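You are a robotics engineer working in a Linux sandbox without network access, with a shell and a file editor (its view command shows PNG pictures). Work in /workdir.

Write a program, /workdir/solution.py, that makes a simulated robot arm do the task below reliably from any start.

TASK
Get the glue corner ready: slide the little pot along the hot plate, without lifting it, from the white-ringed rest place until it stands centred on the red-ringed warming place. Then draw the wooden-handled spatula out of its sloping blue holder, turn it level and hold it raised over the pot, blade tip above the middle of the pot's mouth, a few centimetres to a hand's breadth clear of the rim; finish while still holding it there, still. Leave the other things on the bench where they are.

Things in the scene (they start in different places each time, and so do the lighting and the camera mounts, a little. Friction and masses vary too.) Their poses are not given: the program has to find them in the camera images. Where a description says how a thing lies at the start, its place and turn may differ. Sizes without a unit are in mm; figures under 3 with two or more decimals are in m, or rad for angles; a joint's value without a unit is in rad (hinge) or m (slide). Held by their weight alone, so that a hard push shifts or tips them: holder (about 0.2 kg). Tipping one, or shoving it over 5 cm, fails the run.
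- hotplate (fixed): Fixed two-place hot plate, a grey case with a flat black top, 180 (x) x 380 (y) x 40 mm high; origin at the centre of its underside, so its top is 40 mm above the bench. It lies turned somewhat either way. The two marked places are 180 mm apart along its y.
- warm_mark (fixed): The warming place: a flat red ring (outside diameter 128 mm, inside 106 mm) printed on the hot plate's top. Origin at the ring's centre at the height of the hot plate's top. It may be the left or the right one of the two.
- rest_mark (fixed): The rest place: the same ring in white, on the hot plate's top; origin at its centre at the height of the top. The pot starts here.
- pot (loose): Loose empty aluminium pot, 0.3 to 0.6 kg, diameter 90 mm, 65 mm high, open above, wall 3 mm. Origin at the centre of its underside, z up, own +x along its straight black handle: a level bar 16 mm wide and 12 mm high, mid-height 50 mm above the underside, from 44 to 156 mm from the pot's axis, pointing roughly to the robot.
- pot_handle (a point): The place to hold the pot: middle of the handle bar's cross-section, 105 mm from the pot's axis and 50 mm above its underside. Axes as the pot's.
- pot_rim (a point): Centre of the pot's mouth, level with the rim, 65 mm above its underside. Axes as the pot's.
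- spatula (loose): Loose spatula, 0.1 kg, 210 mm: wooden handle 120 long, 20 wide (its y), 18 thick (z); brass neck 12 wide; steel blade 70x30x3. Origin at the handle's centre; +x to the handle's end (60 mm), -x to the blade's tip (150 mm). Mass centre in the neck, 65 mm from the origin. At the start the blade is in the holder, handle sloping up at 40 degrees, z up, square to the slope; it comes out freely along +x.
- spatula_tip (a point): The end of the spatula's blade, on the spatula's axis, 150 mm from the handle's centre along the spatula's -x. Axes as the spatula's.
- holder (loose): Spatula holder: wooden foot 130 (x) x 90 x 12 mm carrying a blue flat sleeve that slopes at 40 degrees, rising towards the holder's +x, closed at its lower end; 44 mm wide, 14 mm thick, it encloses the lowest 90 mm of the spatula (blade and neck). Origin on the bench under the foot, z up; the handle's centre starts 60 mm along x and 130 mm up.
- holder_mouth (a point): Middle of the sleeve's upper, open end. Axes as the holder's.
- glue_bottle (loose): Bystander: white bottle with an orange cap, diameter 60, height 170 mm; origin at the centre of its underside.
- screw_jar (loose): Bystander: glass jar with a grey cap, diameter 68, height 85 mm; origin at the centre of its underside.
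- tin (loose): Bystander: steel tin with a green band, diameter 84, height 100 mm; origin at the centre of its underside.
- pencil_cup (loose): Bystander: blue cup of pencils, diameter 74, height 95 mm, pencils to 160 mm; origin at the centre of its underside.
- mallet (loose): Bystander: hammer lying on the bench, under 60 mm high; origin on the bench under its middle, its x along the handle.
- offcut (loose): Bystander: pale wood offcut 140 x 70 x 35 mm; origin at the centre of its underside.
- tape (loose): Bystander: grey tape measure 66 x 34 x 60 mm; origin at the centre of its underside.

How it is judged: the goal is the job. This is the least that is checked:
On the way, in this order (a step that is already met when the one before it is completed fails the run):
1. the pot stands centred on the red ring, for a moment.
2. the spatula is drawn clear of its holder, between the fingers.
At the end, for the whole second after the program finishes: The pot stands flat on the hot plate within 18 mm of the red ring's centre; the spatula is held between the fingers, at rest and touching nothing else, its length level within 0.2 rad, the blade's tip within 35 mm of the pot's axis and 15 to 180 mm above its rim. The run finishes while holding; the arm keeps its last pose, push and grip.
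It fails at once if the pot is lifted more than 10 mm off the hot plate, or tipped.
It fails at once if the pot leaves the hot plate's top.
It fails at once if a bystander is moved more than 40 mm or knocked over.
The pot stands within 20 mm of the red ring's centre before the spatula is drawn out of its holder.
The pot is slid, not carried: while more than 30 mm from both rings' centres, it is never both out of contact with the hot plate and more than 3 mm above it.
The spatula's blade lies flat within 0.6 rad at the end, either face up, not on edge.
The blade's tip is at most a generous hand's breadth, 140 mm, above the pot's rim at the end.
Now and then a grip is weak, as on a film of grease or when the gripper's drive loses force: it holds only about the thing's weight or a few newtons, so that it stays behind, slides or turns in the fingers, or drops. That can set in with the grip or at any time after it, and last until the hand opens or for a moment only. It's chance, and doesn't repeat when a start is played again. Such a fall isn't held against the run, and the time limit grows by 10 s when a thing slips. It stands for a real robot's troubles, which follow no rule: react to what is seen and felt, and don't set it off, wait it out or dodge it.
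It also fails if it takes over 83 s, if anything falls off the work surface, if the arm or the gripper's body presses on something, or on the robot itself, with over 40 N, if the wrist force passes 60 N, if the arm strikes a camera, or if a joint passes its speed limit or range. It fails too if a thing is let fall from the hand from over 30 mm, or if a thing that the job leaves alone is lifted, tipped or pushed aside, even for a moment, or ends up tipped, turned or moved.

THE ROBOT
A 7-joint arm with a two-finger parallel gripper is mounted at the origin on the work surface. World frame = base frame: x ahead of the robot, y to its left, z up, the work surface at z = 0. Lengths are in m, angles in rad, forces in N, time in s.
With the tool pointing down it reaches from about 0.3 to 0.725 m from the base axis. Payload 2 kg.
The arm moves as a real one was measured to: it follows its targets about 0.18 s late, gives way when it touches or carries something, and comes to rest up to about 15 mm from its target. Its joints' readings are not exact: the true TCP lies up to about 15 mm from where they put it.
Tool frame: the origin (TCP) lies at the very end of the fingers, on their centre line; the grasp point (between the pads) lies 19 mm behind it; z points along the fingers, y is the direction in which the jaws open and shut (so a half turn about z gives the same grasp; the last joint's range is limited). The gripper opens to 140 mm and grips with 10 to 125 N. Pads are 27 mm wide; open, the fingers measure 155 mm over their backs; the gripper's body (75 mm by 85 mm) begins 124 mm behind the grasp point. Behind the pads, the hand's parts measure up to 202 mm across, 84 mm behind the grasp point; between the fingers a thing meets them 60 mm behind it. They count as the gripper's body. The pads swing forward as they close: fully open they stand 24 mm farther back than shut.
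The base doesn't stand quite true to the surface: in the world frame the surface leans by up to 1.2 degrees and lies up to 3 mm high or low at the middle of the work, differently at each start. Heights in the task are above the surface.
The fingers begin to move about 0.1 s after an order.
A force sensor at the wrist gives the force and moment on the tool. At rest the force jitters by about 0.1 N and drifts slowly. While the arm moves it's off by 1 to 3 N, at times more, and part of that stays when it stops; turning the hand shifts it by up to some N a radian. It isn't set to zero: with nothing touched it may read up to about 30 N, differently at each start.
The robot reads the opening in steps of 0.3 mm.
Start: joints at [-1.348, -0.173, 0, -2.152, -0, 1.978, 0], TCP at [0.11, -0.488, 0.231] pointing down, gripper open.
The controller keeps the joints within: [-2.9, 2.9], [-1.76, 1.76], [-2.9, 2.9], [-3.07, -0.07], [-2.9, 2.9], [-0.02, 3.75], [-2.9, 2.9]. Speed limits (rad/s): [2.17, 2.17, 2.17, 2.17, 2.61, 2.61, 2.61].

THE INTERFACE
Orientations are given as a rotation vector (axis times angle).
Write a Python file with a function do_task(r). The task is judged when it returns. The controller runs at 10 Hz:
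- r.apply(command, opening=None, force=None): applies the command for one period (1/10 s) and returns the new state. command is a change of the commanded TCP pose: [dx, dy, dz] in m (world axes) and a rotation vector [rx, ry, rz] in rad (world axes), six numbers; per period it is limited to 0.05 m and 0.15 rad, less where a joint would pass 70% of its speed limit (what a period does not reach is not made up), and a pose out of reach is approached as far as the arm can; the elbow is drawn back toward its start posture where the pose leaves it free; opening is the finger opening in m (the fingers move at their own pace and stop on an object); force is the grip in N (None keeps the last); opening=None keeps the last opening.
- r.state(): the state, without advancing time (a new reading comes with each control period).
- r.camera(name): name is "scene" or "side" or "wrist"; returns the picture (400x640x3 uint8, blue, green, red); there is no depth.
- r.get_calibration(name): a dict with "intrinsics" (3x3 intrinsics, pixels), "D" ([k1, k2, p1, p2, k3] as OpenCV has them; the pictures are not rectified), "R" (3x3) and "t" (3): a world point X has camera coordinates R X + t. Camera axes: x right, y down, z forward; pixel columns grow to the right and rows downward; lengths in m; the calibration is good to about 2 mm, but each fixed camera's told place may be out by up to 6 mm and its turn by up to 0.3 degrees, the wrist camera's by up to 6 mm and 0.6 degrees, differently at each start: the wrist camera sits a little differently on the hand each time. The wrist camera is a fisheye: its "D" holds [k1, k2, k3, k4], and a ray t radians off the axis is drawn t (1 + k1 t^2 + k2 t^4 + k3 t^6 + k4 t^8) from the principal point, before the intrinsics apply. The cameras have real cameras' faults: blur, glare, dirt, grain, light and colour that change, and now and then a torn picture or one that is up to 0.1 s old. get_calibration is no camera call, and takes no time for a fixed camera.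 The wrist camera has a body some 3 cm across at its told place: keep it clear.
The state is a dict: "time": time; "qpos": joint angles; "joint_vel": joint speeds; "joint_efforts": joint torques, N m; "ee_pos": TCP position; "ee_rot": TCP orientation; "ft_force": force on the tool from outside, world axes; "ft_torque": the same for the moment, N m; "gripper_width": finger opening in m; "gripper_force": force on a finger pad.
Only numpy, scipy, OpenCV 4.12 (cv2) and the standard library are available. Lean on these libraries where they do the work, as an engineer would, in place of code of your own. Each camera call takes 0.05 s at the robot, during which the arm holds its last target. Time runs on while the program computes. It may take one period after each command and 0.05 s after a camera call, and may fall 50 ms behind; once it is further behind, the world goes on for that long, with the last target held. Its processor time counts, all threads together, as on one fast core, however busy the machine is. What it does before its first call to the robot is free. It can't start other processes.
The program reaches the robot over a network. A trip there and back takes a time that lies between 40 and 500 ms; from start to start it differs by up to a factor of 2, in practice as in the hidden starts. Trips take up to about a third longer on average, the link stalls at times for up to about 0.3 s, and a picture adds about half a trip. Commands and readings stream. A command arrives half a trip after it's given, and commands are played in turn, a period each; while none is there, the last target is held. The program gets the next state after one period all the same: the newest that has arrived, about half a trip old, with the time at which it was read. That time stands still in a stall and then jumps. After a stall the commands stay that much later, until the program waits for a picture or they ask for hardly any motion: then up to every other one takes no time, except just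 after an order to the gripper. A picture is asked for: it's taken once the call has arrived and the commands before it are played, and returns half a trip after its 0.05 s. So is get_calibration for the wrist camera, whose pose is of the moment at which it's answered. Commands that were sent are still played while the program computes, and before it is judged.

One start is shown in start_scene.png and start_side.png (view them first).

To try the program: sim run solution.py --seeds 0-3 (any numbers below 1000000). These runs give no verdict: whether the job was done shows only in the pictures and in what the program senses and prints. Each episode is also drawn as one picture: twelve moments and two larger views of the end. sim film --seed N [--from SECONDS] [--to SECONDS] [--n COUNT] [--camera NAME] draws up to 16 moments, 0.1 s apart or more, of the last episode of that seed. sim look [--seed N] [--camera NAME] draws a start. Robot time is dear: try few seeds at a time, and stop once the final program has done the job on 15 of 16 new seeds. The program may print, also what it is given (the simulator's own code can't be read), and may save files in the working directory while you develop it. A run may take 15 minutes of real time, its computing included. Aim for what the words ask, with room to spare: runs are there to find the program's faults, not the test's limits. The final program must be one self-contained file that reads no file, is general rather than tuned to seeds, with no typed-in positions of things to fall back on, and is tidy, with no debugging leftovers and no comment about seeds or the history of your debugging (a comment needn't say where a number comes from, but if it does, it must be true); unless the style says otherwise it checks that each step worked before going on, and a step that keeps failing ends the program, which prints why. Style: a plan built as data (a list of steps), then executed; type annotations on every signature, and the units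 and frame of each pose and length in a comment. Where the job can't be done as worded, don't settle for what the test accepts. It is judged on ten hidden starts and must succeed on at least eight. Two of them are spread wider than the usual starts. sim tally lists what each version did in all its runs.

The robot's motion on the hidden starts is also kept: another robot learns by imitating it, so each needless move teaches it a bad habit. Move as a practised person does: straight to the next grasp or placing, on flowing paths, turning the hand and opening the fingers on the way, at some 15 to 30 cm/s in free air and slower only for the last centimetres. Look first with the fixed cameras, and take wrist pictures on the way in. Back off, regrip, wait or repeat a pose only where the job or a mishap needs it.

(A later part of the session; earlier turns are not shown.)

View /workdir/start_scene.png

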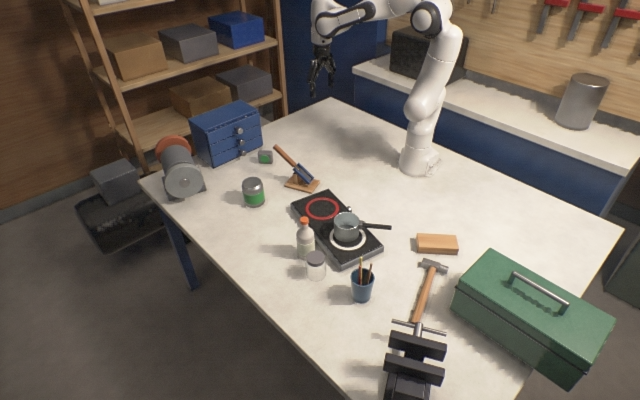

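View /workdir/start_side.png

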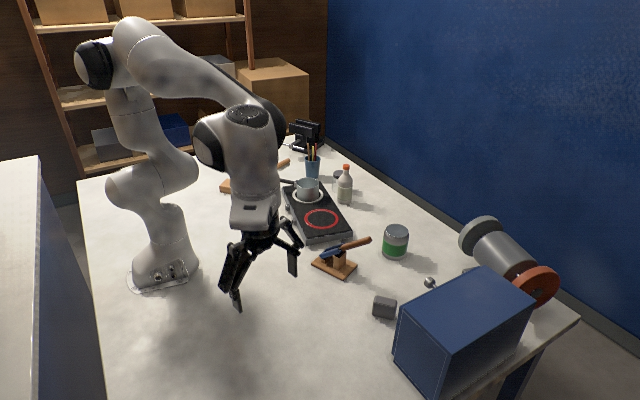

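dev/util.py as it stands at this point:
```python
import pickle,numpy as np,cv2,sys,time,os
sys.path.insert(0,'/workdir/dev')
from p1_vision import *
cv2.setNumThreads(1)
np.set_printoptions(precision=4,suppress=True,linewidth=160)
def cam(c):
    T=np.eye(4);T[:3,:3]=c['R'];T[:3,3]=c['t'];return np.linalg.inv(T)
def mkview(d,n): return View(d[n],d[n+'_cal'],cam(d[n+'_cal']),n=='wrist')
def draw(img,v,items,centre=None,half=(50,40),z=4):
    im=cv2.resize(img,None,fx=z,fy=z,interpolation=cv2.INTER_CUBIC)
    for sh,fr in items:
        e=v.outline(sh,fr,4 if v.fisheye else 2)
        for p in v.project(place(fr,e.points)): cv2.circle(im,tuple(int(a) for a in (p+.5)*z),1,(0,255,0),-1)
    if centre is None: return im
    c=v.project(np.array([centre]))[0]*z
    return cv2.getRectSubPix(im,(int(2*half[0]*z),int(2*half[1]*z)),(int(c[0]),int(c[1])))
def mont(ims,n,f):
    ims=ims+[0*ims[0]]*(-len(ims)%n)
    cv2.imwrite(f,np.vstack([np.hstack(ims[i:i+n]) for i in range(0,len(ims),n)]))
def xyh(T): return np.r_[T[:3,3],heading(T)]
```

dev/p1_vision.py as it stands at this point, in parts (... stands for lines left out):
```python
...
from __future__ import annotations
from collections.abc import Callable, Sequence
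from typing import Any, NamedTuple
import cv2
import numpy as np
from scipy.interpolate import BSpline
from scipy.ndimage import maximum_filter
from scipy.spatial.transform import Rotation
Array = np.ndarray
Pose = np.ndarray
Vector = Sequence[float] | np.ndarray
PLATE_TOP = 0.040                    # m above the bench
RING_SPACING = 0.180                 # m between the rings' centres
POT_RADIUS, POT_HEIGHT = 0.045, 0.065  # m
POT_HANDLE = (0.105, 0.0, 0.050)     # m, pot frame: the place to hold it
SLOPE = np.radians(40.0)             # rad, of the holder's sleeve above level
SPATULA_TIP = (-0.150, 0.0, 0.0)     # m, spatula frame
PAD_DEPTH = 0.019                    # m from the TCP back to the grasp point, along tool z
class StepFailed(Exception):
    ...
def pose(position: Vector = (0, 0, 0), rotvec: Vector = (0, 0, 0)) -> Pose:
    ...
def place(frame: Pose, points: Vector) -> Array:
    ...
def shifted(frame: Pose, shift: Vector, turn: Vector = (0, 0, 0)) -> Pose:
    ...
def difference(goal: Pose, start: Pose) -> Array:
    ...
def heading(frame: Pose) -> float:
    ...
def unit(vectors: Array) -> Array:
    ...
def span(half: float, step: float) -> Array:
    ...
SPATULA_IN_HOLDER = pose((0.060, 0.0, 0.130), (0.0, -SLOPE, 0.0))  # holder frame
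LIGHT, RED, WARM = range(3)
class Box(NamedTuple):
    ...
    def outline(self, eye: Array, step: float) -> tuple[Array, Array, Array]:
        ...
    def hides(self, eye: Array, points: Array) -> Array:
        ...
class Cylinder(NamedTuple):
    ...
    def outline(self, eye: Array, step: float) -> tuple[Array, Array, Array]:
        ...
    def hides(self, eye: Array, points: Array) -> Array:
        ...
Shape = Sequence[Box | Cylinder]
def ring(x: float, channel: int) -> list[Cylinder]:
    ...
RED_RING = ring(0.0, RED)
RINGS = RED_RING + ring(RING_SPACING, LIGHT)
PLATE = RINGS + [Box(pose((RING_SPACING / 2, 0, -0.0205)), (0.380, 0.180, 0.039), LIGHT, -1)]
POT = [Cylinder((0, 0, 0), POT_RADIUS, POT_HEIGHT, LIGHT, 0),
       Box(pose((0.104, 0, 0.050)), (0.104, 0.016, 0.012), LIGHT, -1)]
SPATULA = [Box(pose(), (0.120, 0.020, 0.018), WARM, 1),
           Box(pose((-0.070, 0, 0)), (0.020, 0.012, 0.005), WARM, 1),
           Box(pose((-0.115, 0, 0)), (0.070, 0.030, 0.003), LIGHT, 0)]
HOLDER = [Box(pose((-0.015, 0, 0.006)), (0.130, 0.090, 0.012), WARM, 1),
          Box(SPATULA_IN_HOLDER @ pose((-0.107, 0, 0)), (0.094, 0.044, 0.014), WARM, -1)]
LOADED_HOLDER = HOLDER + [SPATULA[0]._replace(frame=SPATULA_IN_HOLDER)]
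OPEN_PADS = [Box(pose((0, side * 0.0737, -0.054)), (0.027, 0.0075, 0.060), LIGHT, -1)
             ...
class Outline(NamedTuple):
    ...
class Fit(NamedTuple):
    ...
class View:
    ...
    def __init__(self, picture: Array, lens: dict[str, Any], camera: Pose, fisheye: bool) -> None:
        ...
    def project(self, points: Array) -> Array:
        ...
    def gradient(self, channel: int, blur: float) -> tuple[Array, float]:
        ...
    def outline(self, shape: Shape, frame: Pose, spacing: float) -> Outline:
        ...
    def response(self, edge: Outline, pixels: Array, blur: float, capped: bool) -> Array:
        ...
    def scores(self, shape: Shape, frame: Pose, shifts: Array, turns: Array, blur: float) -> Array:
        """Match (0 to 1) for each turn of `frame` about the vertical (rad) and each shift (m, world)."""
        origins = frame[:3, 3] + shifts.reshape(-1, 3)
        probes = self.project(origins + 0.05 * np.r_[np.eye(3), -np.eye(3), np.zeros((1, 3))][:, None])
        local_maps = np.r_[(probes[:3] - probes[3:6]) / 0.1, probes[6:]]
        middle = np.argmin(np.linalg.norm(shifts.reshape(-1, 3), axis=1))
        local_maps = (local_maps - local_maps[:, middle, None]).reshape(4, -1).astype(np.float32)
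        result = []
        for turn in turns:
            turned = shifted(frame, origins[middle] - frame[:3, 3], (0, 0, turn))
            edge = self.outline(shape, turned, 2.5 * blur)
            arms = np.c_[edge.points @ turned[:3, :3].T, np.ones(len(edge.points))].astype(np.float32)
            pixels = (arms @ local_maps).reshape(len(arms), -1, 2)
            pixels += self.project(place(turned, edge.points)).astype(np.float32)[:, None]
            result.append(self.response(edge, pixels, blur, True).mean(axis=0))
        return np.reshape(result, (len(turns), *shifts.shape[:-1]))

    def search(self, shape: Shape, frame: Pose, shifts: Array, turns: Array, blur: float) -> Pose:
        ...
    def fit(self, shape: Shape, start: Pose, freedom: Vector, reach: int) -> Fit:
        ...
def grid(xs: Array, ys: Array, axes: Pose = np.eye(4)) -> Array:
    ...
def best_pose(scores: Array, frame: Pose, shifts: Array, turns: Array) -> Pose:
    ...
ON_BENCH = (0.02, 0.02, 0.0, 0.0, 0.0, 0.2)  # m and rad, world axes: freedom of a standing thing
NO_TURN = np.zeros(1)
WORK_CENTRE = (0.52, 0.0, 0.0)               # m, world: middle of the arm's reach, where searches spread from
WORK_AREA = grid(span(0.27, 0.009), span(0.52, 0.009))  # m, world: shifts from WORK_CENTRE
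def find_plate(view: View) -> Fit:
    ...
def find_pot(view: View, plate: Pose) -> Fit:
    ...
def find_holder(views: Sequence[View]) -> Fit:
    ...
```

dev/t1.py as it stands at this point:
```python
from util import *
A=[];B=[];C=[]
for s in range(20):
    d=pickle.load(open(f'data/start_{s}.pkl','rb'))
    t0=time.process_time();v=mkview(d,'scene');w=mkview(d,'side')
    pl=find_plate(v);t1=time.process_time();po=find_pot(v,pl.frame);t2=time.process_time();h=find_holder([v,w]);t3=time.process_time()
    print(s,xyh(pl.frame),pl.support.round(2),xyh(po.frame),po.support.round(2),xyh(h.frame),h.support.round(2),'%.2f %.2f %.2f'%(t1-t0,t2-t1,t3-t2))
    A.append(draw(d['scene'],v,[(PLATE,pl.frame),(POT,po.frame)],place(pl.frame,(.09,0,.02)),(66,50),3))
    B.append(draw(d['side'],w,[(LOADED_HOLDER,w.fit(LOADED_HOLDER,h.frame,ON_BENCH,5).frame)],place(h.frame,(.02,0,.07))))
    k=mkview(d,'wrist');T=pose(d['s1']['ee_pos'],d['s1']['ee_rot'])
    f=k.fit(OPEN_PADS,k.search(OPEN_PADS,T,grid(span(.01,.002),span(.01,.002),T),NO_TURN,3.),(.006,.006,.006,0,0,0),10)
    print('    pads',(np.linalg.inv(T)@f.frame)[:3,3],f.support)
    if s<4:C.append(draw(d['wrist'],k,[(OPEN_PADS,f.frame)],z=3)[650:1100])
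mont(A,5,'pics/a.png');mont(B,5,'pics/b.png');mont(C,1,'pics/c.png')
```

```bash
cd /workdir; python3 - <<'E'
p='dev/p1_vision.py';s=open(p).read()
s=s.replace("""            result.append(self.response(edge, pixels, blur, True).mean(axis=0))
""","""            found = self.response(edge, pixels, blur, True)
            # The root favours poses at which every part is found over those at which one is strong.
            result.append(sum(np.sqrt(found[edge.parts == part].mean(axis=0))
                              for part in np.unique(edge.parts)) / len(shape))
""")
open(p,'w').write(s)
E
cat > dev/probe1_tail.py <<'E'
import pickle
DOWN=pose(rotvec=(np.pi,0,0))
def do_task(r):
    log=[];pics=[]
    st=r.state();cmd=[pose(st['ee_pos'],st['ee_rot'])]
    def view(n):
        im=r.camera(n);s=r.state();c=r.get_calibration(n)
        T=np.eye(4);T[:3,:3]=c['R'];T[:3,3]=c['t'];T=np.linalg.inv(T)
        pics.append(dict(n=n,im=im,cal=c,cam=T,s=s,s2=r.state()));return View(im,c,T,n=='wrist')
    def go(T,dur,op=None,wait=10):
        A=cmd[0];d=difference(T,A);n=int(dur*10)
        for i in range(1,n+1+wait):
            u=min(1,i/n);u=u*u*(3-2*u);N=shifted(A,u*d[:3],u*d[3:])
            s=r.apply(difference(N,cmd[0]),op);cmd[0]=N;log.append((N,s))
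    v=view('scene');w=view('side');view('wrist')
    pl=find_plate(v);po=find_pot(v,pl.frame);h=find_holder([v,w])
    print('t',r.apply(np.zeros(6))['time'],pics[-1]['s2']['time'])
    G=po.frame@pose((.105,0,.05-.019),(0,np.pi,0))
    go(shifted(G,(0,-.1,.2)),3.2,None,0)
    P=shifted(G,(0,0,.09))
    go(P,1.2,.07);view('wrist');view('scene');view('side')
    go(shifted(P,(0,0,-.04)),.7);view('wrist')
    go(shifted(cmd[0],pl.frame[:3,3]-po.frame[:3,3]),1.8);view('wrist');view('scene');view('side')
    go(shifted(cmd[0],(0,0,.1)),.8,None,0)
    S=h.frame@SPATULA_IN_HOLDER@pose((-.03,0,-.019+.1))@DOWN
    go(S,2.5);view('wrist');view('scene');view('side')
    go(S@pose((0,0,.03)),.7);view('wrist')
    go(cmd[0]@pose((.12,0,0)),1.3);view('wrist')
    tag='%08x'%(int(abs(pics[0]['cal']['t'][0])*1e9)%(1<<32))
    pickle.dump((log,pics),open('/workdir/data/m_%s.pkl'%tag,'wb'));print(tag)
E
cat dev/p1_vision.py dev/probe1_tail.py > dev/probe1.py; sim run dev/probe1.py --seeds 2-4
cat > dev/t2.py <<'E'
from util import *
import glob
A=[]
for k,f in enumerate(sorted(glob.glob('data/m_*.pkl'))):
    log,pics=pickle.load(open(f,'rb'))
    if k==0:
      for N,s in log: print('%.2f'%s['time'],(N[:3,3]*1e3).round(0),(difference(pose(s['ee_pos'],s['ee_rot']),N)*1e3).round(1),(s['ft_force']-log[0][1]['ft_force']).round(1),(s['ft_torque']-log[0][1]['ft_torque']).round(2),round(s['gripper_width'],3))
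    print([(p['n'],p['s']['time']) for p in pics])
    A+=[pics[i]['im'] for i in (3,6,10,8,9,12)]
mont(A,3,'pics/a.png')
E
python3 dev/t2.py
```

View /workdir/pics/a.png

```text
seed 2: ran (23.3 s, 0.99 s of it while the program computed)
  peaks (forces smoothed over 0.04 s; joint_speed as a share of its limit): {'wrist_N': 1.21, 'joint_speed': 0.43}
  printed:
    t 1.6 0.5083
    18d9f697
seed 3: ran (23.6 s, 1.04 s of it while the program computed)
  peaks (forces smoothed over 0.04 s; joint_speed as a share of its limit): {'wrist_N': 2.66, 'joint_speed': 0.32}
  printed:
    t 1.6083 0.475
    1a3abb07
seed 4: ran (24.15 s, 1.06 s of it while the program computed)
  peaks (forces smoothed over 0.04 s; joint_speed as a share of its limit): {'wrist_N': 2.02, 'joint_speed': 0.43}
  printed:
    t 1.7083 0.5583
    17d52e81
seed 2 drawn, picture: /workdir/pics/film_23_2.png
seed 3 drawn, picture: /workdir/pics/film_23_3.png
seed 4 drawn, picture: /workdir/pics/film_23_4.png
3 run
1.81 [ 111. -486.  232.] [-0.9 -1.7 -0.1 -0.   0.  -4.2] [0. 0. 0.] [0. 0. 0.] 0.14
1.91 [ 114. -481.  233.] [ -3.5  -6.5  -0.5   0.    0.  -16.5] [-0.   0.  -0.2] [ 0.   -0.   -0.01] 0.14
2.01 [ 118. -474.  233.] [ -7.7 -14.4  -1.   -0.    0.  -36.1] [-0.3  0.   0.3] [-0.01  0.03 -0.  ] 0.14
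2.11 [ 124. -463.  234.] [-12.  -24.7  -1.7  -0.2   0.3 -60. ] [-0.8 -0.1  0.5] [-0.04  0.06 -0.01] 0.14
2.22 [ 131. -450.  235.] [-15.1 -35.4  -2.7   0.1   1.2 -84.1] [-0.7  0.1  0.4] [-0.07  0.05 -0.02] 0.14
2.32 [ 140. -434.  236.] [ -17.6  -44.7   -3.8    1.1    2.9 -107.9] [-1.4  0.7  0.2] [-0.08  0.05 -0.02] 0.14
2.41 [ 149. -417.  237.] [ -20.7  -53.2   -4.5    2.2    5.3 -129.4] [-0.5 -0.7 -1.2] [-0.08  0.02 -0.01] 0.14
2.52 [ 160. -397.  238.] [ -22.6  -58.7   -4.2    2.5    9.1 -142.4] [-0.1 -1.2  0.7] [-0.06  0.   -0.03] 0.14
2.61 [ 171. -376.  240.] [ -26.2  -65.6   -3.9    1.8   13.3 -158.9] [-0.3 -1.5  1. ] [-0.07 -0.02 -0.03] 0.14
2.71 [ 184. -353.  241.] [ -29.2  -70.6   -3.3    0.1   18.6 -170.3] [ 0.4 -0.9 -1. ] [-0.06 -0.01 -0.03] 0.14
2.82 [ 197. -329.  243.] [ -30.2  -72.9   -2.7   -0.8   21.6 -176.2] [-0.3 -1.2  0.7] [-0.06 -0.03 -0.05] 0.14
2.90 [ 210. -304.  244.] [ -33.4  -79.7   -2.8   -1.1   22.3 -194.3] [0.5 0.7 1.9] [-0.06 -0.05 -0.05] 0.14
3.00 [ 224. -278.  246.] [ -34.1  -82.1   -2.6   -1.1   22.7 -202.1] [ 0.1  1.3 -1. ] [-0.05 -0.05 -0.07] 0.14
3.11 [ 239. -251.  248.] [ -33.5  -81.6   -2.3   -1.5   22.8 -203.1] [-0.8  0.  -0.4] [-0.04 -0.06 -0.07] 0.14
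3.22 [ 253. -224.  250.] [ -32.6  -80.3   -2.1   -2.2   22.7 -202.4] [2.  0.6 1.2] [-0.03 -0.08 -0.09] 0.14
3.30 [ 268. -197.  252.] [ -35.2  -85.1   -2.3   -3.5   22.3 -216.4] [ 2.7 -0.6  1.1] [-0.02 -0.08 -0.1 ] 0.14
3.42 [ 283. -170.  253.] [ -32.7  -80.2   -2.    -5.5   21.2 -206.8] [ 3.1 -1.4 -0.1] [-0.03 -0.1  -0.11] 0.14
3.52 [ 297. -143.  255.] [ -32.5  -79.5   -2.    -7.9   19.6 -206.9] [-0.7 -0.3  2.6] [-0.01 -0.09 -0.14] 0.14
3.62 [ 312. -116.  257.] [ -32.2  -78.2   -2.   -10.3   17.4 -204.1] [ 1.9  1.8 -0.3] [ 0.01 -0.11 -0.15] 0.14
3.71 [326. -90. 259.] [ -32.9  -78.9   -2.3  -12.4   14.6 -203.8] [1.5 0.5 1.3] [ 0.01 -0.1  -0.16] 0.14
3.79 [339. -65. 260.] [ -34.7  -81.3   -3.1  -14.2   11.4 -206.8] [2.2 0.7 0.8] [ 0.02 -0.1  -0.17] 0.14
3.91 [352. -41. 262.] [ -33.6  -74.    -5.7  -15.1    9.7 -183.7] [-0.1 -1.6 -1.7] [ 0.03 -0.14 -0.19] 0.14
3.97 [364. -18. 263.] [ -40.2  -81.3   -7.9  -15.8    9.6 -200.5] [ 1.6 -2.8 -2.2] [ 0.02 -0.16 -0.2 ] 0.14
3.97 [376.   3. 265.] [ -51.7 -102.6   -9.3  -16.1    9.2 -254.2] [ 1.6 -2.8 -2.2] [ 0.02 -0.16 -0.2 ] 0.14
4.21 [387.  23. 266.] [ -40.4  -66.2   -6.2  -25.4   -0.  -148.9] [ 2.9  0.4 -0.3] [ 0.21 -0.16 -0.22] 0.14
4.31 [396.  41. 267.] [ -43.1  -68.5   -5.4  -28.    -2.6 -153.8] [ 1.5 -0.3 -1.5] [ 0.16 -0.08 -0.26] 0.14
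4.41 [405.  56. 268.] [ -45.1  -72.9   -5.3  -27.1   -4.4 -159.7] [ 1.1 -2.3  0.7] [-0.06 -0.01 -0.27] 0.14
4.51 [412.  69. 269.] [ -43.1  -71.2   -5.2  -24.6   -6.8 -150. ] [ 3.  -0.8 -0.5] [-0.04 -0.05 -0.27] 0.14
4.59 [417.  80. 270.] [ -40.2  -66.6   -5.1  -21.5   -8.5 -138.1] [ 2.5  0.3 -0.9] [ 0.01 -0.08 -0.28] 0.14
4.71 [422.  88. 271.] [ -33.   -51.8   -4.6  -14.4   -9.4 -107. ] [ 3.5 -0.6 -0.5] [ 0.06 -0.11 -0.28] 0.14
4.80 [424.  93. 271.] [-27.9 -39.9  -4.2  -6.6  -9.2 -84.6] [ 3.3 -0.8  2. ] [ 0.06 -0.1  -0.28] 0.14
4.91 [425.  94. 271.] [-21.1 -24.8  -3.5   3.1  -7.8 -54.6] [ 2.6  0.2 -0.5] [ 0.07 -0.12 -0.27] 0.14
5.01 [425.  96. 269.] [-15.5 -15.8  -0.8   6.5  -6.  -29.3] [ 1.9  0.3 -0.3] [ 0.03 -0.12 -0.28] 0.14
5.11 [425. 102. 263.] [-11.2 -13.5   5.3   6.1  -3.8 -10.2] [ 2.5  0.5 -0.9] [ 0.04 -0.13 -0.29] 0.14
5.21 [425. 110. 254.] [ -8.5 -16.8  14.2   5.6  -1.6   1.6] [ 3.2  0.1 -0.4] [ 0.03 -0.14 -0.28] 0.14
5.32 [425. 120. 242.] [ -6.8 -24.4  24.9   6.2  -0.1   6.7] [ 2.8 -0.5  0.5] [-0.05 -0.13 -0.29] 0.118
5.40 [425. 132. 230.] [ -6.  -33.8  36.1   7.3   0.6   7.8] [ 2.  -0.8 -0.2] [-0.09 -0.11 -0.3 ] 0.097
5.50 [425. 144. 216.] [ -4.5 -40.6  46.5   8.9   1.    8.7] [ 2.4 -1.1 -0.1] [-0.12 -0.09 -0.29] 0.072
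5.62 [425. 157. 202.] [ -2.3 -42.2  52.9  11.4   1.5   9.9] [ 3.  -0.1  1. ] [-0.07 -0.12 -0.29] 0.07
5.71 [425. 168. 190.] [ -1.2 -43.8  56.5  13.9   2.7  10.4] [ 2.9 -0.7  2.4] [-0.06 -0.12 -0.29] 0.07
5.82 [425. 179. 178.] [ -0.8 -41.5  53.9  15.8   4.9  10.6] [ 1.8 -2.   1.3] [-0.08 -0.12 -0.29] 0.07
5.91 [425. 187. 169.] [ -0.8 -38.7  50.   16.    6.7  10.9] [ 1.7 -0.9 -0.3] [-0.06 -0.12 -0.29] 0.07
6.02 [425. 192. 163.] [ -1.2 -31.   40.8  15.3   8.3  11.3] [ 2.7 -0.5  0.8] [-0.03 -0.14 -0.28] 0.07
6.11 [425. 194. 161.] [ -1.5 -22.6  31.1  14.4   9.3  11.7] [ 2.1  0.3 -0.8] [-0.02 -0.13 -0.29] 0.07
6.20 [425. 194. 161.] [ -1.8 -13.6  20.8  13.6  10.2  11.8] [2.7 1.4 0.2] [ 0.   -0.14 -0.29] 0.07
6.32 [425. 194. 161.] [-2.  -4.7 10.5 12.6 11.4 11.9] [ 1.7 -0.5 -0.5] [-0.   -0.13 -0.29] 0.07
6.42 [425. 194. 161.] [-2.2  0.4  4.9 11.3 12.4 12.2] [ 3.  -0.1 -0.9] [ 0.03 -0.14 -0.29] 0.07
6.51 [425. 194. 161.] [-2.3  2.7  2.6 10.5 13.  12.1] [ 2.5  0.3 -0.8] [ 0.02 -0.14 -0.28] 0.07
6.60 [425. 194. 161.] [-2.2  3.   2.2 10.1 12.7 11.2] [2.4 0.1 0.1] [-0.01 -0.14 -0.29] 0.07
6.72 [425. 194. 161.] [-1.7  2.3  2.8 10.1 11.6 10. ] [ 2.6 -0.4 -0.1] [-0.04 -0.16 -0.29] 0.07
6.82 [425. 194. 161.] [-1.4  1.9  3.4 10.3 10.7  9.4] [ 2.7 -0.2 -0.3] [-0.04 -0.15 -0.29] 0.07
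6.91 [425. 194. 161.] [-1.3  1.8  3.8 10.4 10.   9.2] [ 2.9 -0.2  0.1] [-0.04 -0.15 -0.28] 0.07
7.02 [425. 194. 161.] [-1.2  1.9  4.1 10.5  9.5  9.2] [ 2.8 -0.5  0.2] [-0.04 -0.15 -0.28] 0.07
7.11 [425. 194. 161.] [-1.3  1.9  4.3 10.5  9.3  9.2] [ 2.4 -0.6  0. ] [-0.04 -0.14 -0.28] 0.07
7.91 [425. 194. 159.] [-1.8  2.3  6.2 10.9 11.   9.2] [ 2.7 -0.2 -0.4] [-0.03 -0.16 -0.28] 0.07
8.03 [425. 194. 153.] [-1.7  2.3 11.8 10.9 11.   9.2] [ 2.6 -0.2 -0. ] [-0.03 -0.15 -0.29] 0.07
8.12 [425. 194. 145.] [-1.5  2.3 19.  10.9 10.5  9.1] [ 2.6 -0.4 -0.1] [-0.02 -0.15 -0.28] 0.07
8.22 [425. 194. 137.] [-1.1  2.3 24.6 11.   9.3  9. ] [ 2.4 -0.3  0.6] [-0.02 -0.14 -0.29] 0.07
8.31 [425. 194. 129.] [-0.9  2.2 27.3 10.8  9.   8.9] [3.2 0.2 0.8] [-0.04 -0.13 -0.29] 0.07
8.42 [425. 194. 123.] [-0.9  2.1 25.3 10.6  9.8  8.8] [ 0.8 -0.3 -0. ] [-0.04 -0.13 -0.29] 0.07
8.53 [425. 194. 121.] [-1.   2.1 18.7 10.4 10.6  8.7] [ 0.7 -0.9 -0.8] [-0.03 -0.13 -0.29] 0.07
8.62 [425. 194. 121.] [-1.1  2.  11.5 10.1 11.8  8.7] [ 2.5 -1.  -0.5] [-0.04 -0.14 -0.29] 0.07
8.71 [425. 194. 121.] [-1.3  2.   6.   9.9 13.3  8.8] [ 2.5  0.1 -0.5] [-0.04 -0.14 -0.29] 0.07
8.82 [425. 194. 121.] [-1.3  2.1  2.7  9.8 14.6  8.8] [ 2.4 -0.4 -0.4] [-0.05 -0.14 -0.28] 0.07
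8.91 [425. 194. 121.] [-1.2  2.2  2.4 10.  14.4  8.7] [ 2.6 -0.4  0.1] [-0.04 -0.15 -0.28] 0.07
9.03 [425. 194. 121.] [-1.1  2.4  2.5 10.3 13.9  8.8] [ 2.2 -0.4 -0.1] [-0.04 -0.14 -0.29] 0.07
9.12 [425. 194. 121.] [-1.   2.4  2.6 10.4 13.6  8.8] [ 2.5 -0.9  0.4] [-0.04 -0.14 -0.28] 0.07
9.22 [425. 194. 121.] [-1.   2.5  2.8 10.4 13.4  8.8] [ 2.6 -0.7  0.5] [-0.04 -0.14 -0.28] 0.07
9.32 [425. 194. 121.] [-1.   2.5  2.8 10.4 13.3  8.8] [ 2.3 -0.5  0.4] [-0.04 -0.14 -0.29] 0.07
9.41 [425. 194. 121.] [-0.9  2.5  2.9 10.5 13.1  8.8] [ 2.3 -0.3  0.3] [-0.04 -0.15 -0.29] 0.07
9.52 [425. 194. 121.] [-0.9  2.5  3.  10.5 13.   8.8] [ 2.5 -0.6  0.3] [-0.04 -0.14 -0.29] 0.07
9.91 [425. 195. 121.] [-1.1  1.8  3.2 10.7 12.7  8.7] [ 2.4 -0.7  0.2] [-0.04 -0.15 -0.29] 0.07
10.02 [426. 197. 121.] [-1.8 -0.3  3.2 10.8 12.7  8.7] [ 2.5 -0.8  0.1] [-0.05 -0.15 -0.29] 0.07
10.12 [427. 201. 121.] [-3.  -3.5  3.3 10.6 12.6  8.6] [ 2.5 -0.6 -0.1] [-0.05 -0.15 -0.28] 0.07
10.22 [428. 205. 121.] [-4.5 -7.1  3.3 10.6 11.9  8.5] [2.6 0.1 0.6] [-0.06 -0.14 -0.29] 0.07
10.32 [430. 211. 121.] [ -6.6 -10.4   3.1  10.6  10.7   8.7] [ 2.3 -0.7 -0.6] [-0.06 -0.14 -0.29] 0.07
10.41 [432. 217. 121.] [ -9.  -13.8   2.4  10.5   9.5   9. ] [ 1.7 -0.3 -0.5] [-0.07 -0.13 -0.29] 0.07
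10.52 [434. 223. 121.] [-11.7 -16.2   1.4  10.2   8.2   9.5] [ 2.  -0.5 -1.1] [-0.05 -0.11 -0.29] 0.07
10.61 [436. 230. 121.] [-13.6 -18.6   1.   10.1   7.4  10. ] [ 1.8 -0.6 -0.3] [-0.04 -0.1  -0.29] 0.07
10.72 [438. 238. 121.] [-14.3 -19.5   1.1  10.5   6.2  10.2] [ 2.3 -1.5 -0.5] [-0.04 -0.11 -0.29] 0.07
10.81 [440. 245. 121.] [-14.6 -20.9   1.3  11.2   5.1  10.3] [ 2.7 -1.1 -0.5] [-0.04 -0.12 -0.29] 0.07
10.92 [443. 252. 121.] [-14.2 -20.7   1.3  12.    3.8  10.3] [ 2.2 -0.2 -0.7] [-0.04 -0.13 -0.29] 0.07
11.01 [445. 259. 121.] [-13.9 -21.    1.3  12.8   2.8  10.3] [2.1 0.2 0.5] [-0.04 -0.13 -0.28] 0.07
11.11 [446. 265. 121.] [-13.2 -19.9   1.1  13.8   1.6  10.4] [ 2.1 -0.4 -0.1] [-0.04 -0.12 -0.29] 0.07
11.21 [448. 270. 121.] [-12.4 -18.2   0.9  14.7   0.5  10.5] [ 1.8 -0.6  0.1] [-0.03 -0.11 -0.29] 0.07
11.31 [449. 275. 121.] [-11.3 -15.8   0.7  15.8  -0.7  10.7] [ 1.9 -0.4 -0.2] [-0.02 -0.11 -0.29] 0.07
11.41 [450. 278. 121.] [-10.1 -12.9   0.4  16.8  -1.8  10.8] [ 2.3  0.4 -0.7] [-0.03 -0.12 -0.28] 0.07
11.50 [451. 280. 121.] [-8.9 -9.8  0.2 17.8 -2.8 10.9] [ 3.7 -0.1 -0.8] [-0.03 -0.12 -0.28] 0.07
11.62 [451. 281. 121.] [-7.1 -5.  -0.1 18.8 -3.8 11. ] [ 1.8  0.1 -0.3] [-0.02 -0.11 -0.28] 0.07
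11.70 [451. 281. 121.] [-6.  -2.2 -0.3 19.4 -4.1 10.8] [ 2.6  0.  -0.6] [-0.03 -0.12 -0.28] 0.07
11.82 [451. 281. 121.] [-4.9  0.2 -0.5 19.6 -3.8 10.5] [ 2.7 -0.3  0. ] [-0.03 -0.12 -0.29] 0.07
11.91 [451. 281. 121.] [-4.4  0.8 -0.7 19.6 -3.3 10.1] [ 2.2 -0.5  0.3] [-0.05 -0.11 -0.28] 0.07
12.02 [451. 281. 121.] [-4.   0.8 -0.7 19.5 -2.9  9.7] [ 2.5 -0.5  0.3] [-0.05 -0.12 -0.28] 0.07
12.10 [451. 281. 121.] [-3.9  0.6 -0.6 19.4 -2.8  9.3] [ 2.5 -0.5  0. ] [-0.06 -0.12 -0.28] 0.07
12.19 [451. 281. 121.] [-3.8  0.6 -0.6 19.3 -2.8  9.1] [ 2.5 -0.2 -0. ] [-0.05 -0.12 -0.29] 0.07
12.30 [451. 281. 121.] [-3.8  0.6 -0.5 19.3 -2.9  9.1] [ 2.5 -0.3 -0.1] [-0.05 -0.12 -0.28] 0.07
12.40 [451. 281. 121.] [-3.8  0.6 -0.5 19.2 -2.9  9.2] [ 2.7 -0.3  0.1] [-0.04 -0.12 -0.28] 0.07
12.52 [451. 281. 121.] [-3.8  0.6 -0.6 19.1 -2.8  9.2] [ 2.6 -0.1 -0.1] [-0.05 -0.12 -0.28] 0.07
12.61 [451. 281. 121.] [-3.9  0.6 -0.6 19.1 -2.9  9.3] [ 2.6 -0.1 -0.1] [-0.04 -0.12 -0.28] 0.07
13.36 [451. 281. 125.] [-3.8  0.6 -4.9 19.  -2.9  9.3] [ 2.5 -0.2 -0. ] [-0.05 -0.11 -0.29] 0.07
13.46 [451. 281. 137.] [ -3.8   0.6 -16.1  18.9  -2.9   9.3] [ 2.6 -0.1 -0.1] [-0.05 -0.11 -0.29] 0.07
13.57 [451. 281. 153.] [ -3.7   0.7 -30.8  18.2  -1.4   9.3] [ 2.4 -0.2 -1. ] [-0.06 -0.09 -0.28] 0.07
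13.66 [451. 281. 171.] [ -2.9   1.2 -45.4  16.7   1.1   9.5] [ 1.4  0.2 -0.6] [-0.04 -0.1  -0.28] 0.07
13.77 [451. 281. 189.] [ -1.2   2.2 -53.8  14.8   4.    9.8] [ 1.3 -0.7 -1.7] [-0.03 -0.13 -0.29] 0.07
13.86 [451. 281. 205.] [  0.1   2.8 -56.1  13.6   4.6   9.9] [ 3.4 -1.1 -1.5] [-0.03 -0.15 -0.29] 0.07
13.97 [451. 281. 217.] [  1.2   3.1 -47.1  13.    2.8  10.1] [1.9 0.8 0.6] [-0.01 -0.15 -0.29] 0.07
14.05 [451. 281. 221.] [  1.5   3.  -35.1  13.1   0.4  10.3] [2.3 1.2 0.4] [-0.02 -0.13 -0.29] 0.07
14.17 [452. 279. 221.] [  1.1   4.9 -15.6  13.1   0.3   9.7] [ 3.7 -0.6  1. ] [-0.03 -0.12 -0.29] 0.07
14.26 [452. 272. 220.] [ 0.  11.2 -5.5 11.7  7.6  7.7] [ 2.5 -0.5  1. ] [-0.02 -0.1  -0.28] 0.07
14.36 [454. 262. 219.] [-1.1 20.9 -0.7  9.4 20.9  3. ] [ 1.4 -0.5  0.4] [-0.06 -0.01 -0.28] 0.07
14.47 [456. 248. 218.] [-1.3 32.3  0.9  5.3 40.2 -6.9] [ 1.8 -1.1  1.2] [ 0.03 -0.06 -0.29] 0.07
14.56 [458. 231. 216.] [ -1.4  43.7   2.2  -2.7  63.4 -20.1] [ 2.9 -0.4  1.1] [ 0.06 -0.09 -0.28] 0.07
14.67 [460. 211. 214.] [ -0.4  52.7   2.9 -10.3  81.1 -34.4] [2.4 0.8 0.3] [ 0.06 -0.08 -0.29] 0.07
14.77 [463. 188. 212.] [  0.6  61.1   3.6 -14.7  94.5 -42. ] [ 3.2 -0.5 -0.4] [ 0.07 -0.02 -0.29] 0.07
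14.86 [466. 164. 209.] [  1.2  69.1   4.7 -17.8 107.4 -47.7] [ 3.  -0.3 -0.9] [ 0.06  0.03 -0.28] 0.07
14.95 [469. 138. 207.] [  1.7  75.7   6.  -20.  119.3 -52.9] [1.5 0.7 0.4] [-0.01  0.09 -0.28] 0.07
15.06 [473. 110. 204.] [  2.4  77.6   7.  -20.5 125.7 -56.4] [ 1.9  0.1 -0.5] [-0.01  0.19 -0.27] 0.07
15.17 [476.  82. 201.] [  3.1  77.7   7.5 -20.5 129.2 -58.8] [ 2.5 -0.7 -1.3] [-0.03  0.28 -0.28] 0.07
15.27 [480.  53. 198.] [  3.3  78.4   7.7 -20.5 133.9 -61.1] [ 2.4 -0.8  2.1] [-0.06  0.37 -0.27] 0.07
15.37 [484.  24. 195.] [  3.2  77.8   7.5 -19.8 137.  -63. ] [ 4.4 -2.1 -0.2] [-0.1   0.46 -0.27] 0.07
15.46 [487.  -5. 193.] [  2.4  78.8   7.4 -19.4 141.8 -64.9] [0.5 0.9 2. ] [-0.13  0.54 -0.27] 0.07
15.56 [491. -33. 190.] [  1.7  76.6   6.9 -17.7 141.6 -65.4] [ 1.3 -1.3 -0.3] [-0.17  0.64 -0.28] 0.07
15.64 [494. -60. 187.] [  0.4  78.6   6.8 -17.8 146.3 -66.4] [ 2.3 -1.3  1. ] [-0.19  0.71 -0.27] 0.07
15.76 [497. -87. 184.] [ -0.3  68.9   5.4 -19.8 135.4 -62.8] [ 2.1 -1.2 -0.7] [-0.23  0.81 -0.28] 0.07
15.84 [ 501. -111.  182.] [ -1.9  68.1   5.  -26.5 136.9 -61.3] [ 0.9 -0.2 -1. ] [-0.26  0.88 -0.29] 0.07
15.95 [ 503. -133.  180.] [ -3.2  59.    3.6 -31.7 128.2 -58.1] [ 2.4 -1.1 -2.1] [-0.24  0.95 -0.27] 0.07
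15.98 [ 506. -153.  178.] [ -5.5  69.3   4.6 -36.3 144.7 -62.5] [ 1.1 -2.  -0.8] [-0.27  0.99 -0.29] 0.07
16.17 [ 508. -171.  176.] [ -7.1  39.6   0.9 -31.8 109.7 -55.7] [ 0.9 -2.2 -0.2] [-0.54  1.11 -0.41] 0.07
16.27 [ 510. -184.  175.] [ -9.9  38.5  -1.3 -31.8 109.4 -53. ] [ 1.5 -1.1  0.5] [-0.33  1.15 -0.29] 0.07
16.36 [ 511. -195.  174.] [-11.   38.   -3.3 -29.8 103.  -47.2] [ 1.6  0.5 -0.7] [-0.29  1.18 -0.24] 0.07
16.46 [ 512. -202.  173.] [-11.4  31.4  -6.  -26.   90.2 -41. ] [ 1.6 -0.7  0.1] [-0.35  1.23 -0.26] 0.07
16.56 [ 512. -204.  173.] [-11.1  20.2  -8.1 -22.2  74.8 -35.4] [ 1.4 -3.1 -0.2] [-0.41  1.28 -0.29] 0.07
16.66 [ 512. -204.  173.] [-10.5   9.   -9.6 -18.5  59.9 -29.9] [ 2.5 -1.7 -0.4] [-0.46  1.29 -0.31] 0.07
16.76 [ 512. -204.  173.] [ -9.7   1.7 -10.4 -15.7  49.4 -24.8] [ 2.4 -1.1 -0.3] [-0.48  1.31 -0.32] 0.07
16.86 [ 512. -204.  173.] [ -8.8  -1.3 -10.7 -13.9  43.  -20.8] [ 1.9 -0.7  0.1] [-0.47  1.32 -0.31] 0.07
16.96 [ 512. -204.  173.] [ -7.8  -1.  -10.3 -12.2  38.9 -17.1] [ 1.6 -0.3  0.9] [-0.43  1.3  -0.26] 0.07
17.06 [ 512. -204.  173.] [ -6.9   0.3  -9.9 -10.   35.9 -14.2] [2.  0.  0.2] [-0.41  1.3  -0.25] 0.07
17.15 [ 512. -204.  173.] [ -6.6   0.9  -9.8  -7.9  33.7 -12.8] [ 1.6 -0.2  0.4] [-0.42  1.31 -0.24] 0.07
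17.27 [ 512. -204.  173.] [ -6.5   1.   -9.7  -5.3  31.  -12.2] [ 1.6 -0.8  0.2] [-0.44  1.33 -0.24] 0.07
17.37 [ 512. -204.  173.] [ -6.2   1.2  -9.4  -3.2  28.4 -11.8] [ 1.7 -0.4  0.5] [-0.45  1.33 -0.25] 0.07
17.46 [ 512. -204.  173.] [ -5.7   1.9  -8.9  -1.1  25.8 -11. ] [ 2.2 -1.2 -0.1] [-0.45  1.32 -0.26] 0.07
17.56 [ 512. -204.  173.] [-5.   2.9 -8.1  1.  23.  -9.8] [1.9 0.3 0.5] [-0.45  1.33 -0.25] 0.07
18.32 [ 513. -203.  171.] [-3.5  6.  -4.2  7.  13.3 -5.3] [ 1.8 -0.5  0.3] [-0.47  1.33 -0.25] 0.07
18.45 [ 516. -203.  168.] [-6.1  5.3 -0.9  7.4 13.  -5.3] [ 1.6 -0.4  0.4] [-0.48  1.35 -0.24] 0.07
18.54 [ 519. -202.  164.] [-9.6  4.2  3.6  9.2 11.7 -5.6] [ 1.8 -0.4  0.4] [-0.48  1.33 -0.25] 0.07
18.62 [ 523. -200.  159.] [-13.6   3.5   7.8  11.6  11.   -5.6] [ 1.4 -0.6  0.4] [-0.51  1.36 -0.26] 0.07
18.74 [ 527. -199.  154.] [-15.5   4.6   9.8  15.3  10.   -4.3] [ 1.5 -0.4  0.5] [-0.48  1.35 -0.24] 0.07
18.84 [ 530. -199.  151.] [-15.3   5.9   9.2  16.8  10.1  -3.5] [ 1.8 -0.2 -0.6] [-0.49  1.35 -0.23] 0.07
18.95 [ 531. -198.  150.] [-12.9   7.4   5.6  16.5  11.5  -2.9] [ 2.1 -0.9  0.1] [-0.49  1.35 -0.23] 0.07
19.04 [ 531. -198.  150.] [-10.1   8.4   1.6  15.6  12.9  -2.6] [ 1.6 -0.5  0.2] [-0.5   1.36 -0.24] 0.07
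19.14 [ 531. -198.  150.] [-7.8  9.1 -1.7 14.  14.8 -2.1] [ 2.3 -0.3  0. ] [-0.48  1.35 -0.23] 0.07
19.24 [ 531. -198.  150.] [-6.5  9.1 -3.4 12.  16.4 -1.8] [ 1.6 -0.1  0. ] [-0.48  1.35 -0.23] 0.07
19.35 [ 531. -198.  150.] [-5.8  8.5 -3.8 10.6 16.9 -2. ] [ 1.9 -0.1  0.6] [-0.48  1.33 -0.24] 0.07
19.44 [ 531. -198.  150.] [-5.5  7.8 -3.7  9.8 16.2 -2.7] [ 1.2 -0.4  0.3] [-0.49  1.34 -0.25] 0.07
19.55 [ 531. -198.  150.] [-5.4  7.1 -3.6  9.7 15.1 -3.3] [ 1.9 -0.1  0.2] [-0.47  1.33 -0.24] 0.07
19.65 [ 531. -198.  150.] [-5.3  6.7 -3.7  9.9 14.4 -3.8] [1.9 0.  0.3] [-0.47  1.34 -0.24] 0.07
19.75 [ 531. -198.  150.] [-5.4  6.4 -3.8 10.  13.9 -4.2] [ 1.6 -0.1  0.2] [-0.47  1.33 -0.24] 0.07
19.84 [ 531. -198.  150.] [-5.4  6.  -4.  10.  13.6 -4.6] [ 1.7 -0.3  0.4] [-0.47  1.35 -0.24] 0.07
19.94 [ 531. -198.  150.] [-5.4  5.6 -4.3  9.9 13.3 -5.3] [1.8 0.  0.4] [-0.46  1.35 -0.23] 0.07
20.31 [ 532. -198.  151.] [-7.   3.9 -6.2  8.7 12.9 -6.5] [ 1.9 -0.4  0.3] [-0.46  1.34 -0.24] 0.07
20.42 [ 536. -197.  155.] [-11.    2.6  -9.9   8.3  13.1  -6.5] [ 1.8 -0.3  0.1] [-0.47  1.36 -0.24] 0.07
20.52 [ 543. -195.  160.] [-16.5   0.9 -14.6   8.5  11.9  -7.1] [ 1.6 -0.6  0. ] [-0.48  1.4  -0.24] 0.07
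20.63 [ 551. -192.  167.] [-21.6  -1.1 -18.7   6.8   8.5  -7.5] [ 0.9 -0.6 -0.1] [-0.49  1.42 -0.25] 0.07
20.73 [ 560. -189.  175.] [-26.4  -3.  -22.5   3.3   4.1  -5.4] [ 0.9 -1.3  0.2] [-0.49  1.42 -0.25] 0.07
20.82 [ 570. -186.  184.] [-29.9  -4.2 -24.9  -0.9  -0.4   0.7] [ 1.1 -1.2  0.4] [-0.48  1.4  -0.25] 0.07
20.91 [ 580. -183.  193.] [-33.6  -5.4 -27.4  -5.   -4.3   7.7] [ 1.1 -1.6  0.1] [-0.48  1.41 -0.24] 0.07
21.02 [ 590. -180.  201.] [-33.8  -5.6 -26.9  -8.3  -8.   14.1] [ 0.9 -0.9  0.3] [-0.48  1.4  -0.25] 0.07
21.13 [ 599. -178.  210.] [-31.6  -4.9 -24.4  -9.7  -9.7  17.4] [1.3 0.2 0.6] [-0.49  1.37 -0.25] 0.07
21.22 [ 607. -175.  216.] [-31.3  -4.7 -23.9 -10.3 -10.1  18.7] [ 2.   0.1 -0.2] [-0.48  1.37 -0.25] 0.07
21.33 [ 613. -173.  222.] [-26.4  -3.2 -19.6 -11.   -9.6  19.4] [ 1.3 -0.1 -0.3] [-0.47  1.35 -0.25] 0.07
21.43 [ 617. -172.  226.] [-21.7  -1.7 -15.8 -11.7  -8.7  19.6] [ 2.2 -0.5  1.1] [-0.47  1.33 -0.25] 0.07
21.52 [ 619. -172.  227.] [-16.    0.2 -11.5 -12.3  -8.   19.8] [1.6 0.  0.3] [-0.46  1.32 -0.25] 0.07
21.63 [ 619. -172.  227.] [ -9.1   2.7  -6.5 -13.1  -7.3  19.9] [ 2.4 -0.9  0.4] [-0.45  1.3  -0.25] 0.07
21.72 [ 619. -172.  227.] [ -5.5   4.1  -4.3 -14.1  -6.4  20. ] [ 1.6 -0.2  0.6] [-0.45  1.28 -0.24] 0.07
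21.82 [ 619. -172.  227.] [ -3.4   4.6  -3.6 -14.3  -3.8  17.5] [ 1.9 -0.1  0.4] [-0.46  1.32 -0.24] 0.07
21.92 [ 619. -172.  227.] [ -3.2   4.3  -3.9 -12.9  -1.1  13.6] [ 1.5 -0.3  0.6] [-0.47  1.35 -0.25] 0.07
22.02 [ 619. -172.  227.] [ -3.5   3.8  -4.2 -10.1   1.5   8.4] [2.1 0.5 0.5] [-0.46  1.35 -0.25] 0.07
22.11 [ 619. -172.  227.] [-3.8  3.6 -4.2 -7.5  2.9  4.8] [ 1.9 -0.2  0.2] [-0.46  1.35 -0.25] 0.07
22.23 [ 619. -172.  227.] [-4.   3.6 -4.  -3.8  4.5 -0.3] [ 2.1 -0.   0.1] [-0.46  1.35 -0.24] 0.07
22.33 [ 619. -172.  227.] [-4.   3.7 -3.8 -1.2  5.8 -4. ] [ 2.2 -0.2 -0.1] [-0.45  1.35 -0.24] 0.07
22.42 [ 619. -172.  227.] [-4.   3.9 -3.7  0.8  6.9 -6.9] [2.1 0.  0.2] [-0.45  1.35 -0.24] 0.07
22.53 [ 619. -172.  227.] [-4.1  4.  -3.6  2.3  8.2 -9.6] [2. 0. 0.] [-0.46  1.35 -0.25] 0.07
[('scene', 0.1417), ('side', 0.3083), ('wrist', 0.4583), ('wrist', 7.4083), ('scene', 7.6417), ('side', 7.8167), ('wrist', 9.725), ('wrist', 12.85), ('scene', 13.0917), ('side', 13.2417), ('wrist', 17.8), ('scene', 18.075), ('side', 18.25), ('wrist', 20.1417), ('wrist', 22.7333)]
[('scene', 0.2083), ('side', 0.3333), ('wrist', 0.4583), ('wrist', 7.2), ('scene', 7.375), ('side', 7.5167), ('wrist', 9.3417), ('wrist', 12.3333), ('scene', 12.525), ('side', 12.6417), ('wrist', 17.15), ('scene', 17.4), ('side', 17.5083), ('wrist', 19.4333), ('wrist', 21.9333)]
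[('scene', 0.1083), ('side', 0.2667), ('wrist', 0.4083), ('wrist', 7.175), ('scene', 7.4333), ('side', 7.5667), ('wrist', 9.4417), ('wrist', 12.4917), ('scene', 12.675), ('side', 12.8333), ('wrist', 17.475), ('scene', 17.7083), ('side', 17.8417), ('wrist', 19.7083), ('wrist', 22.2167)]
```

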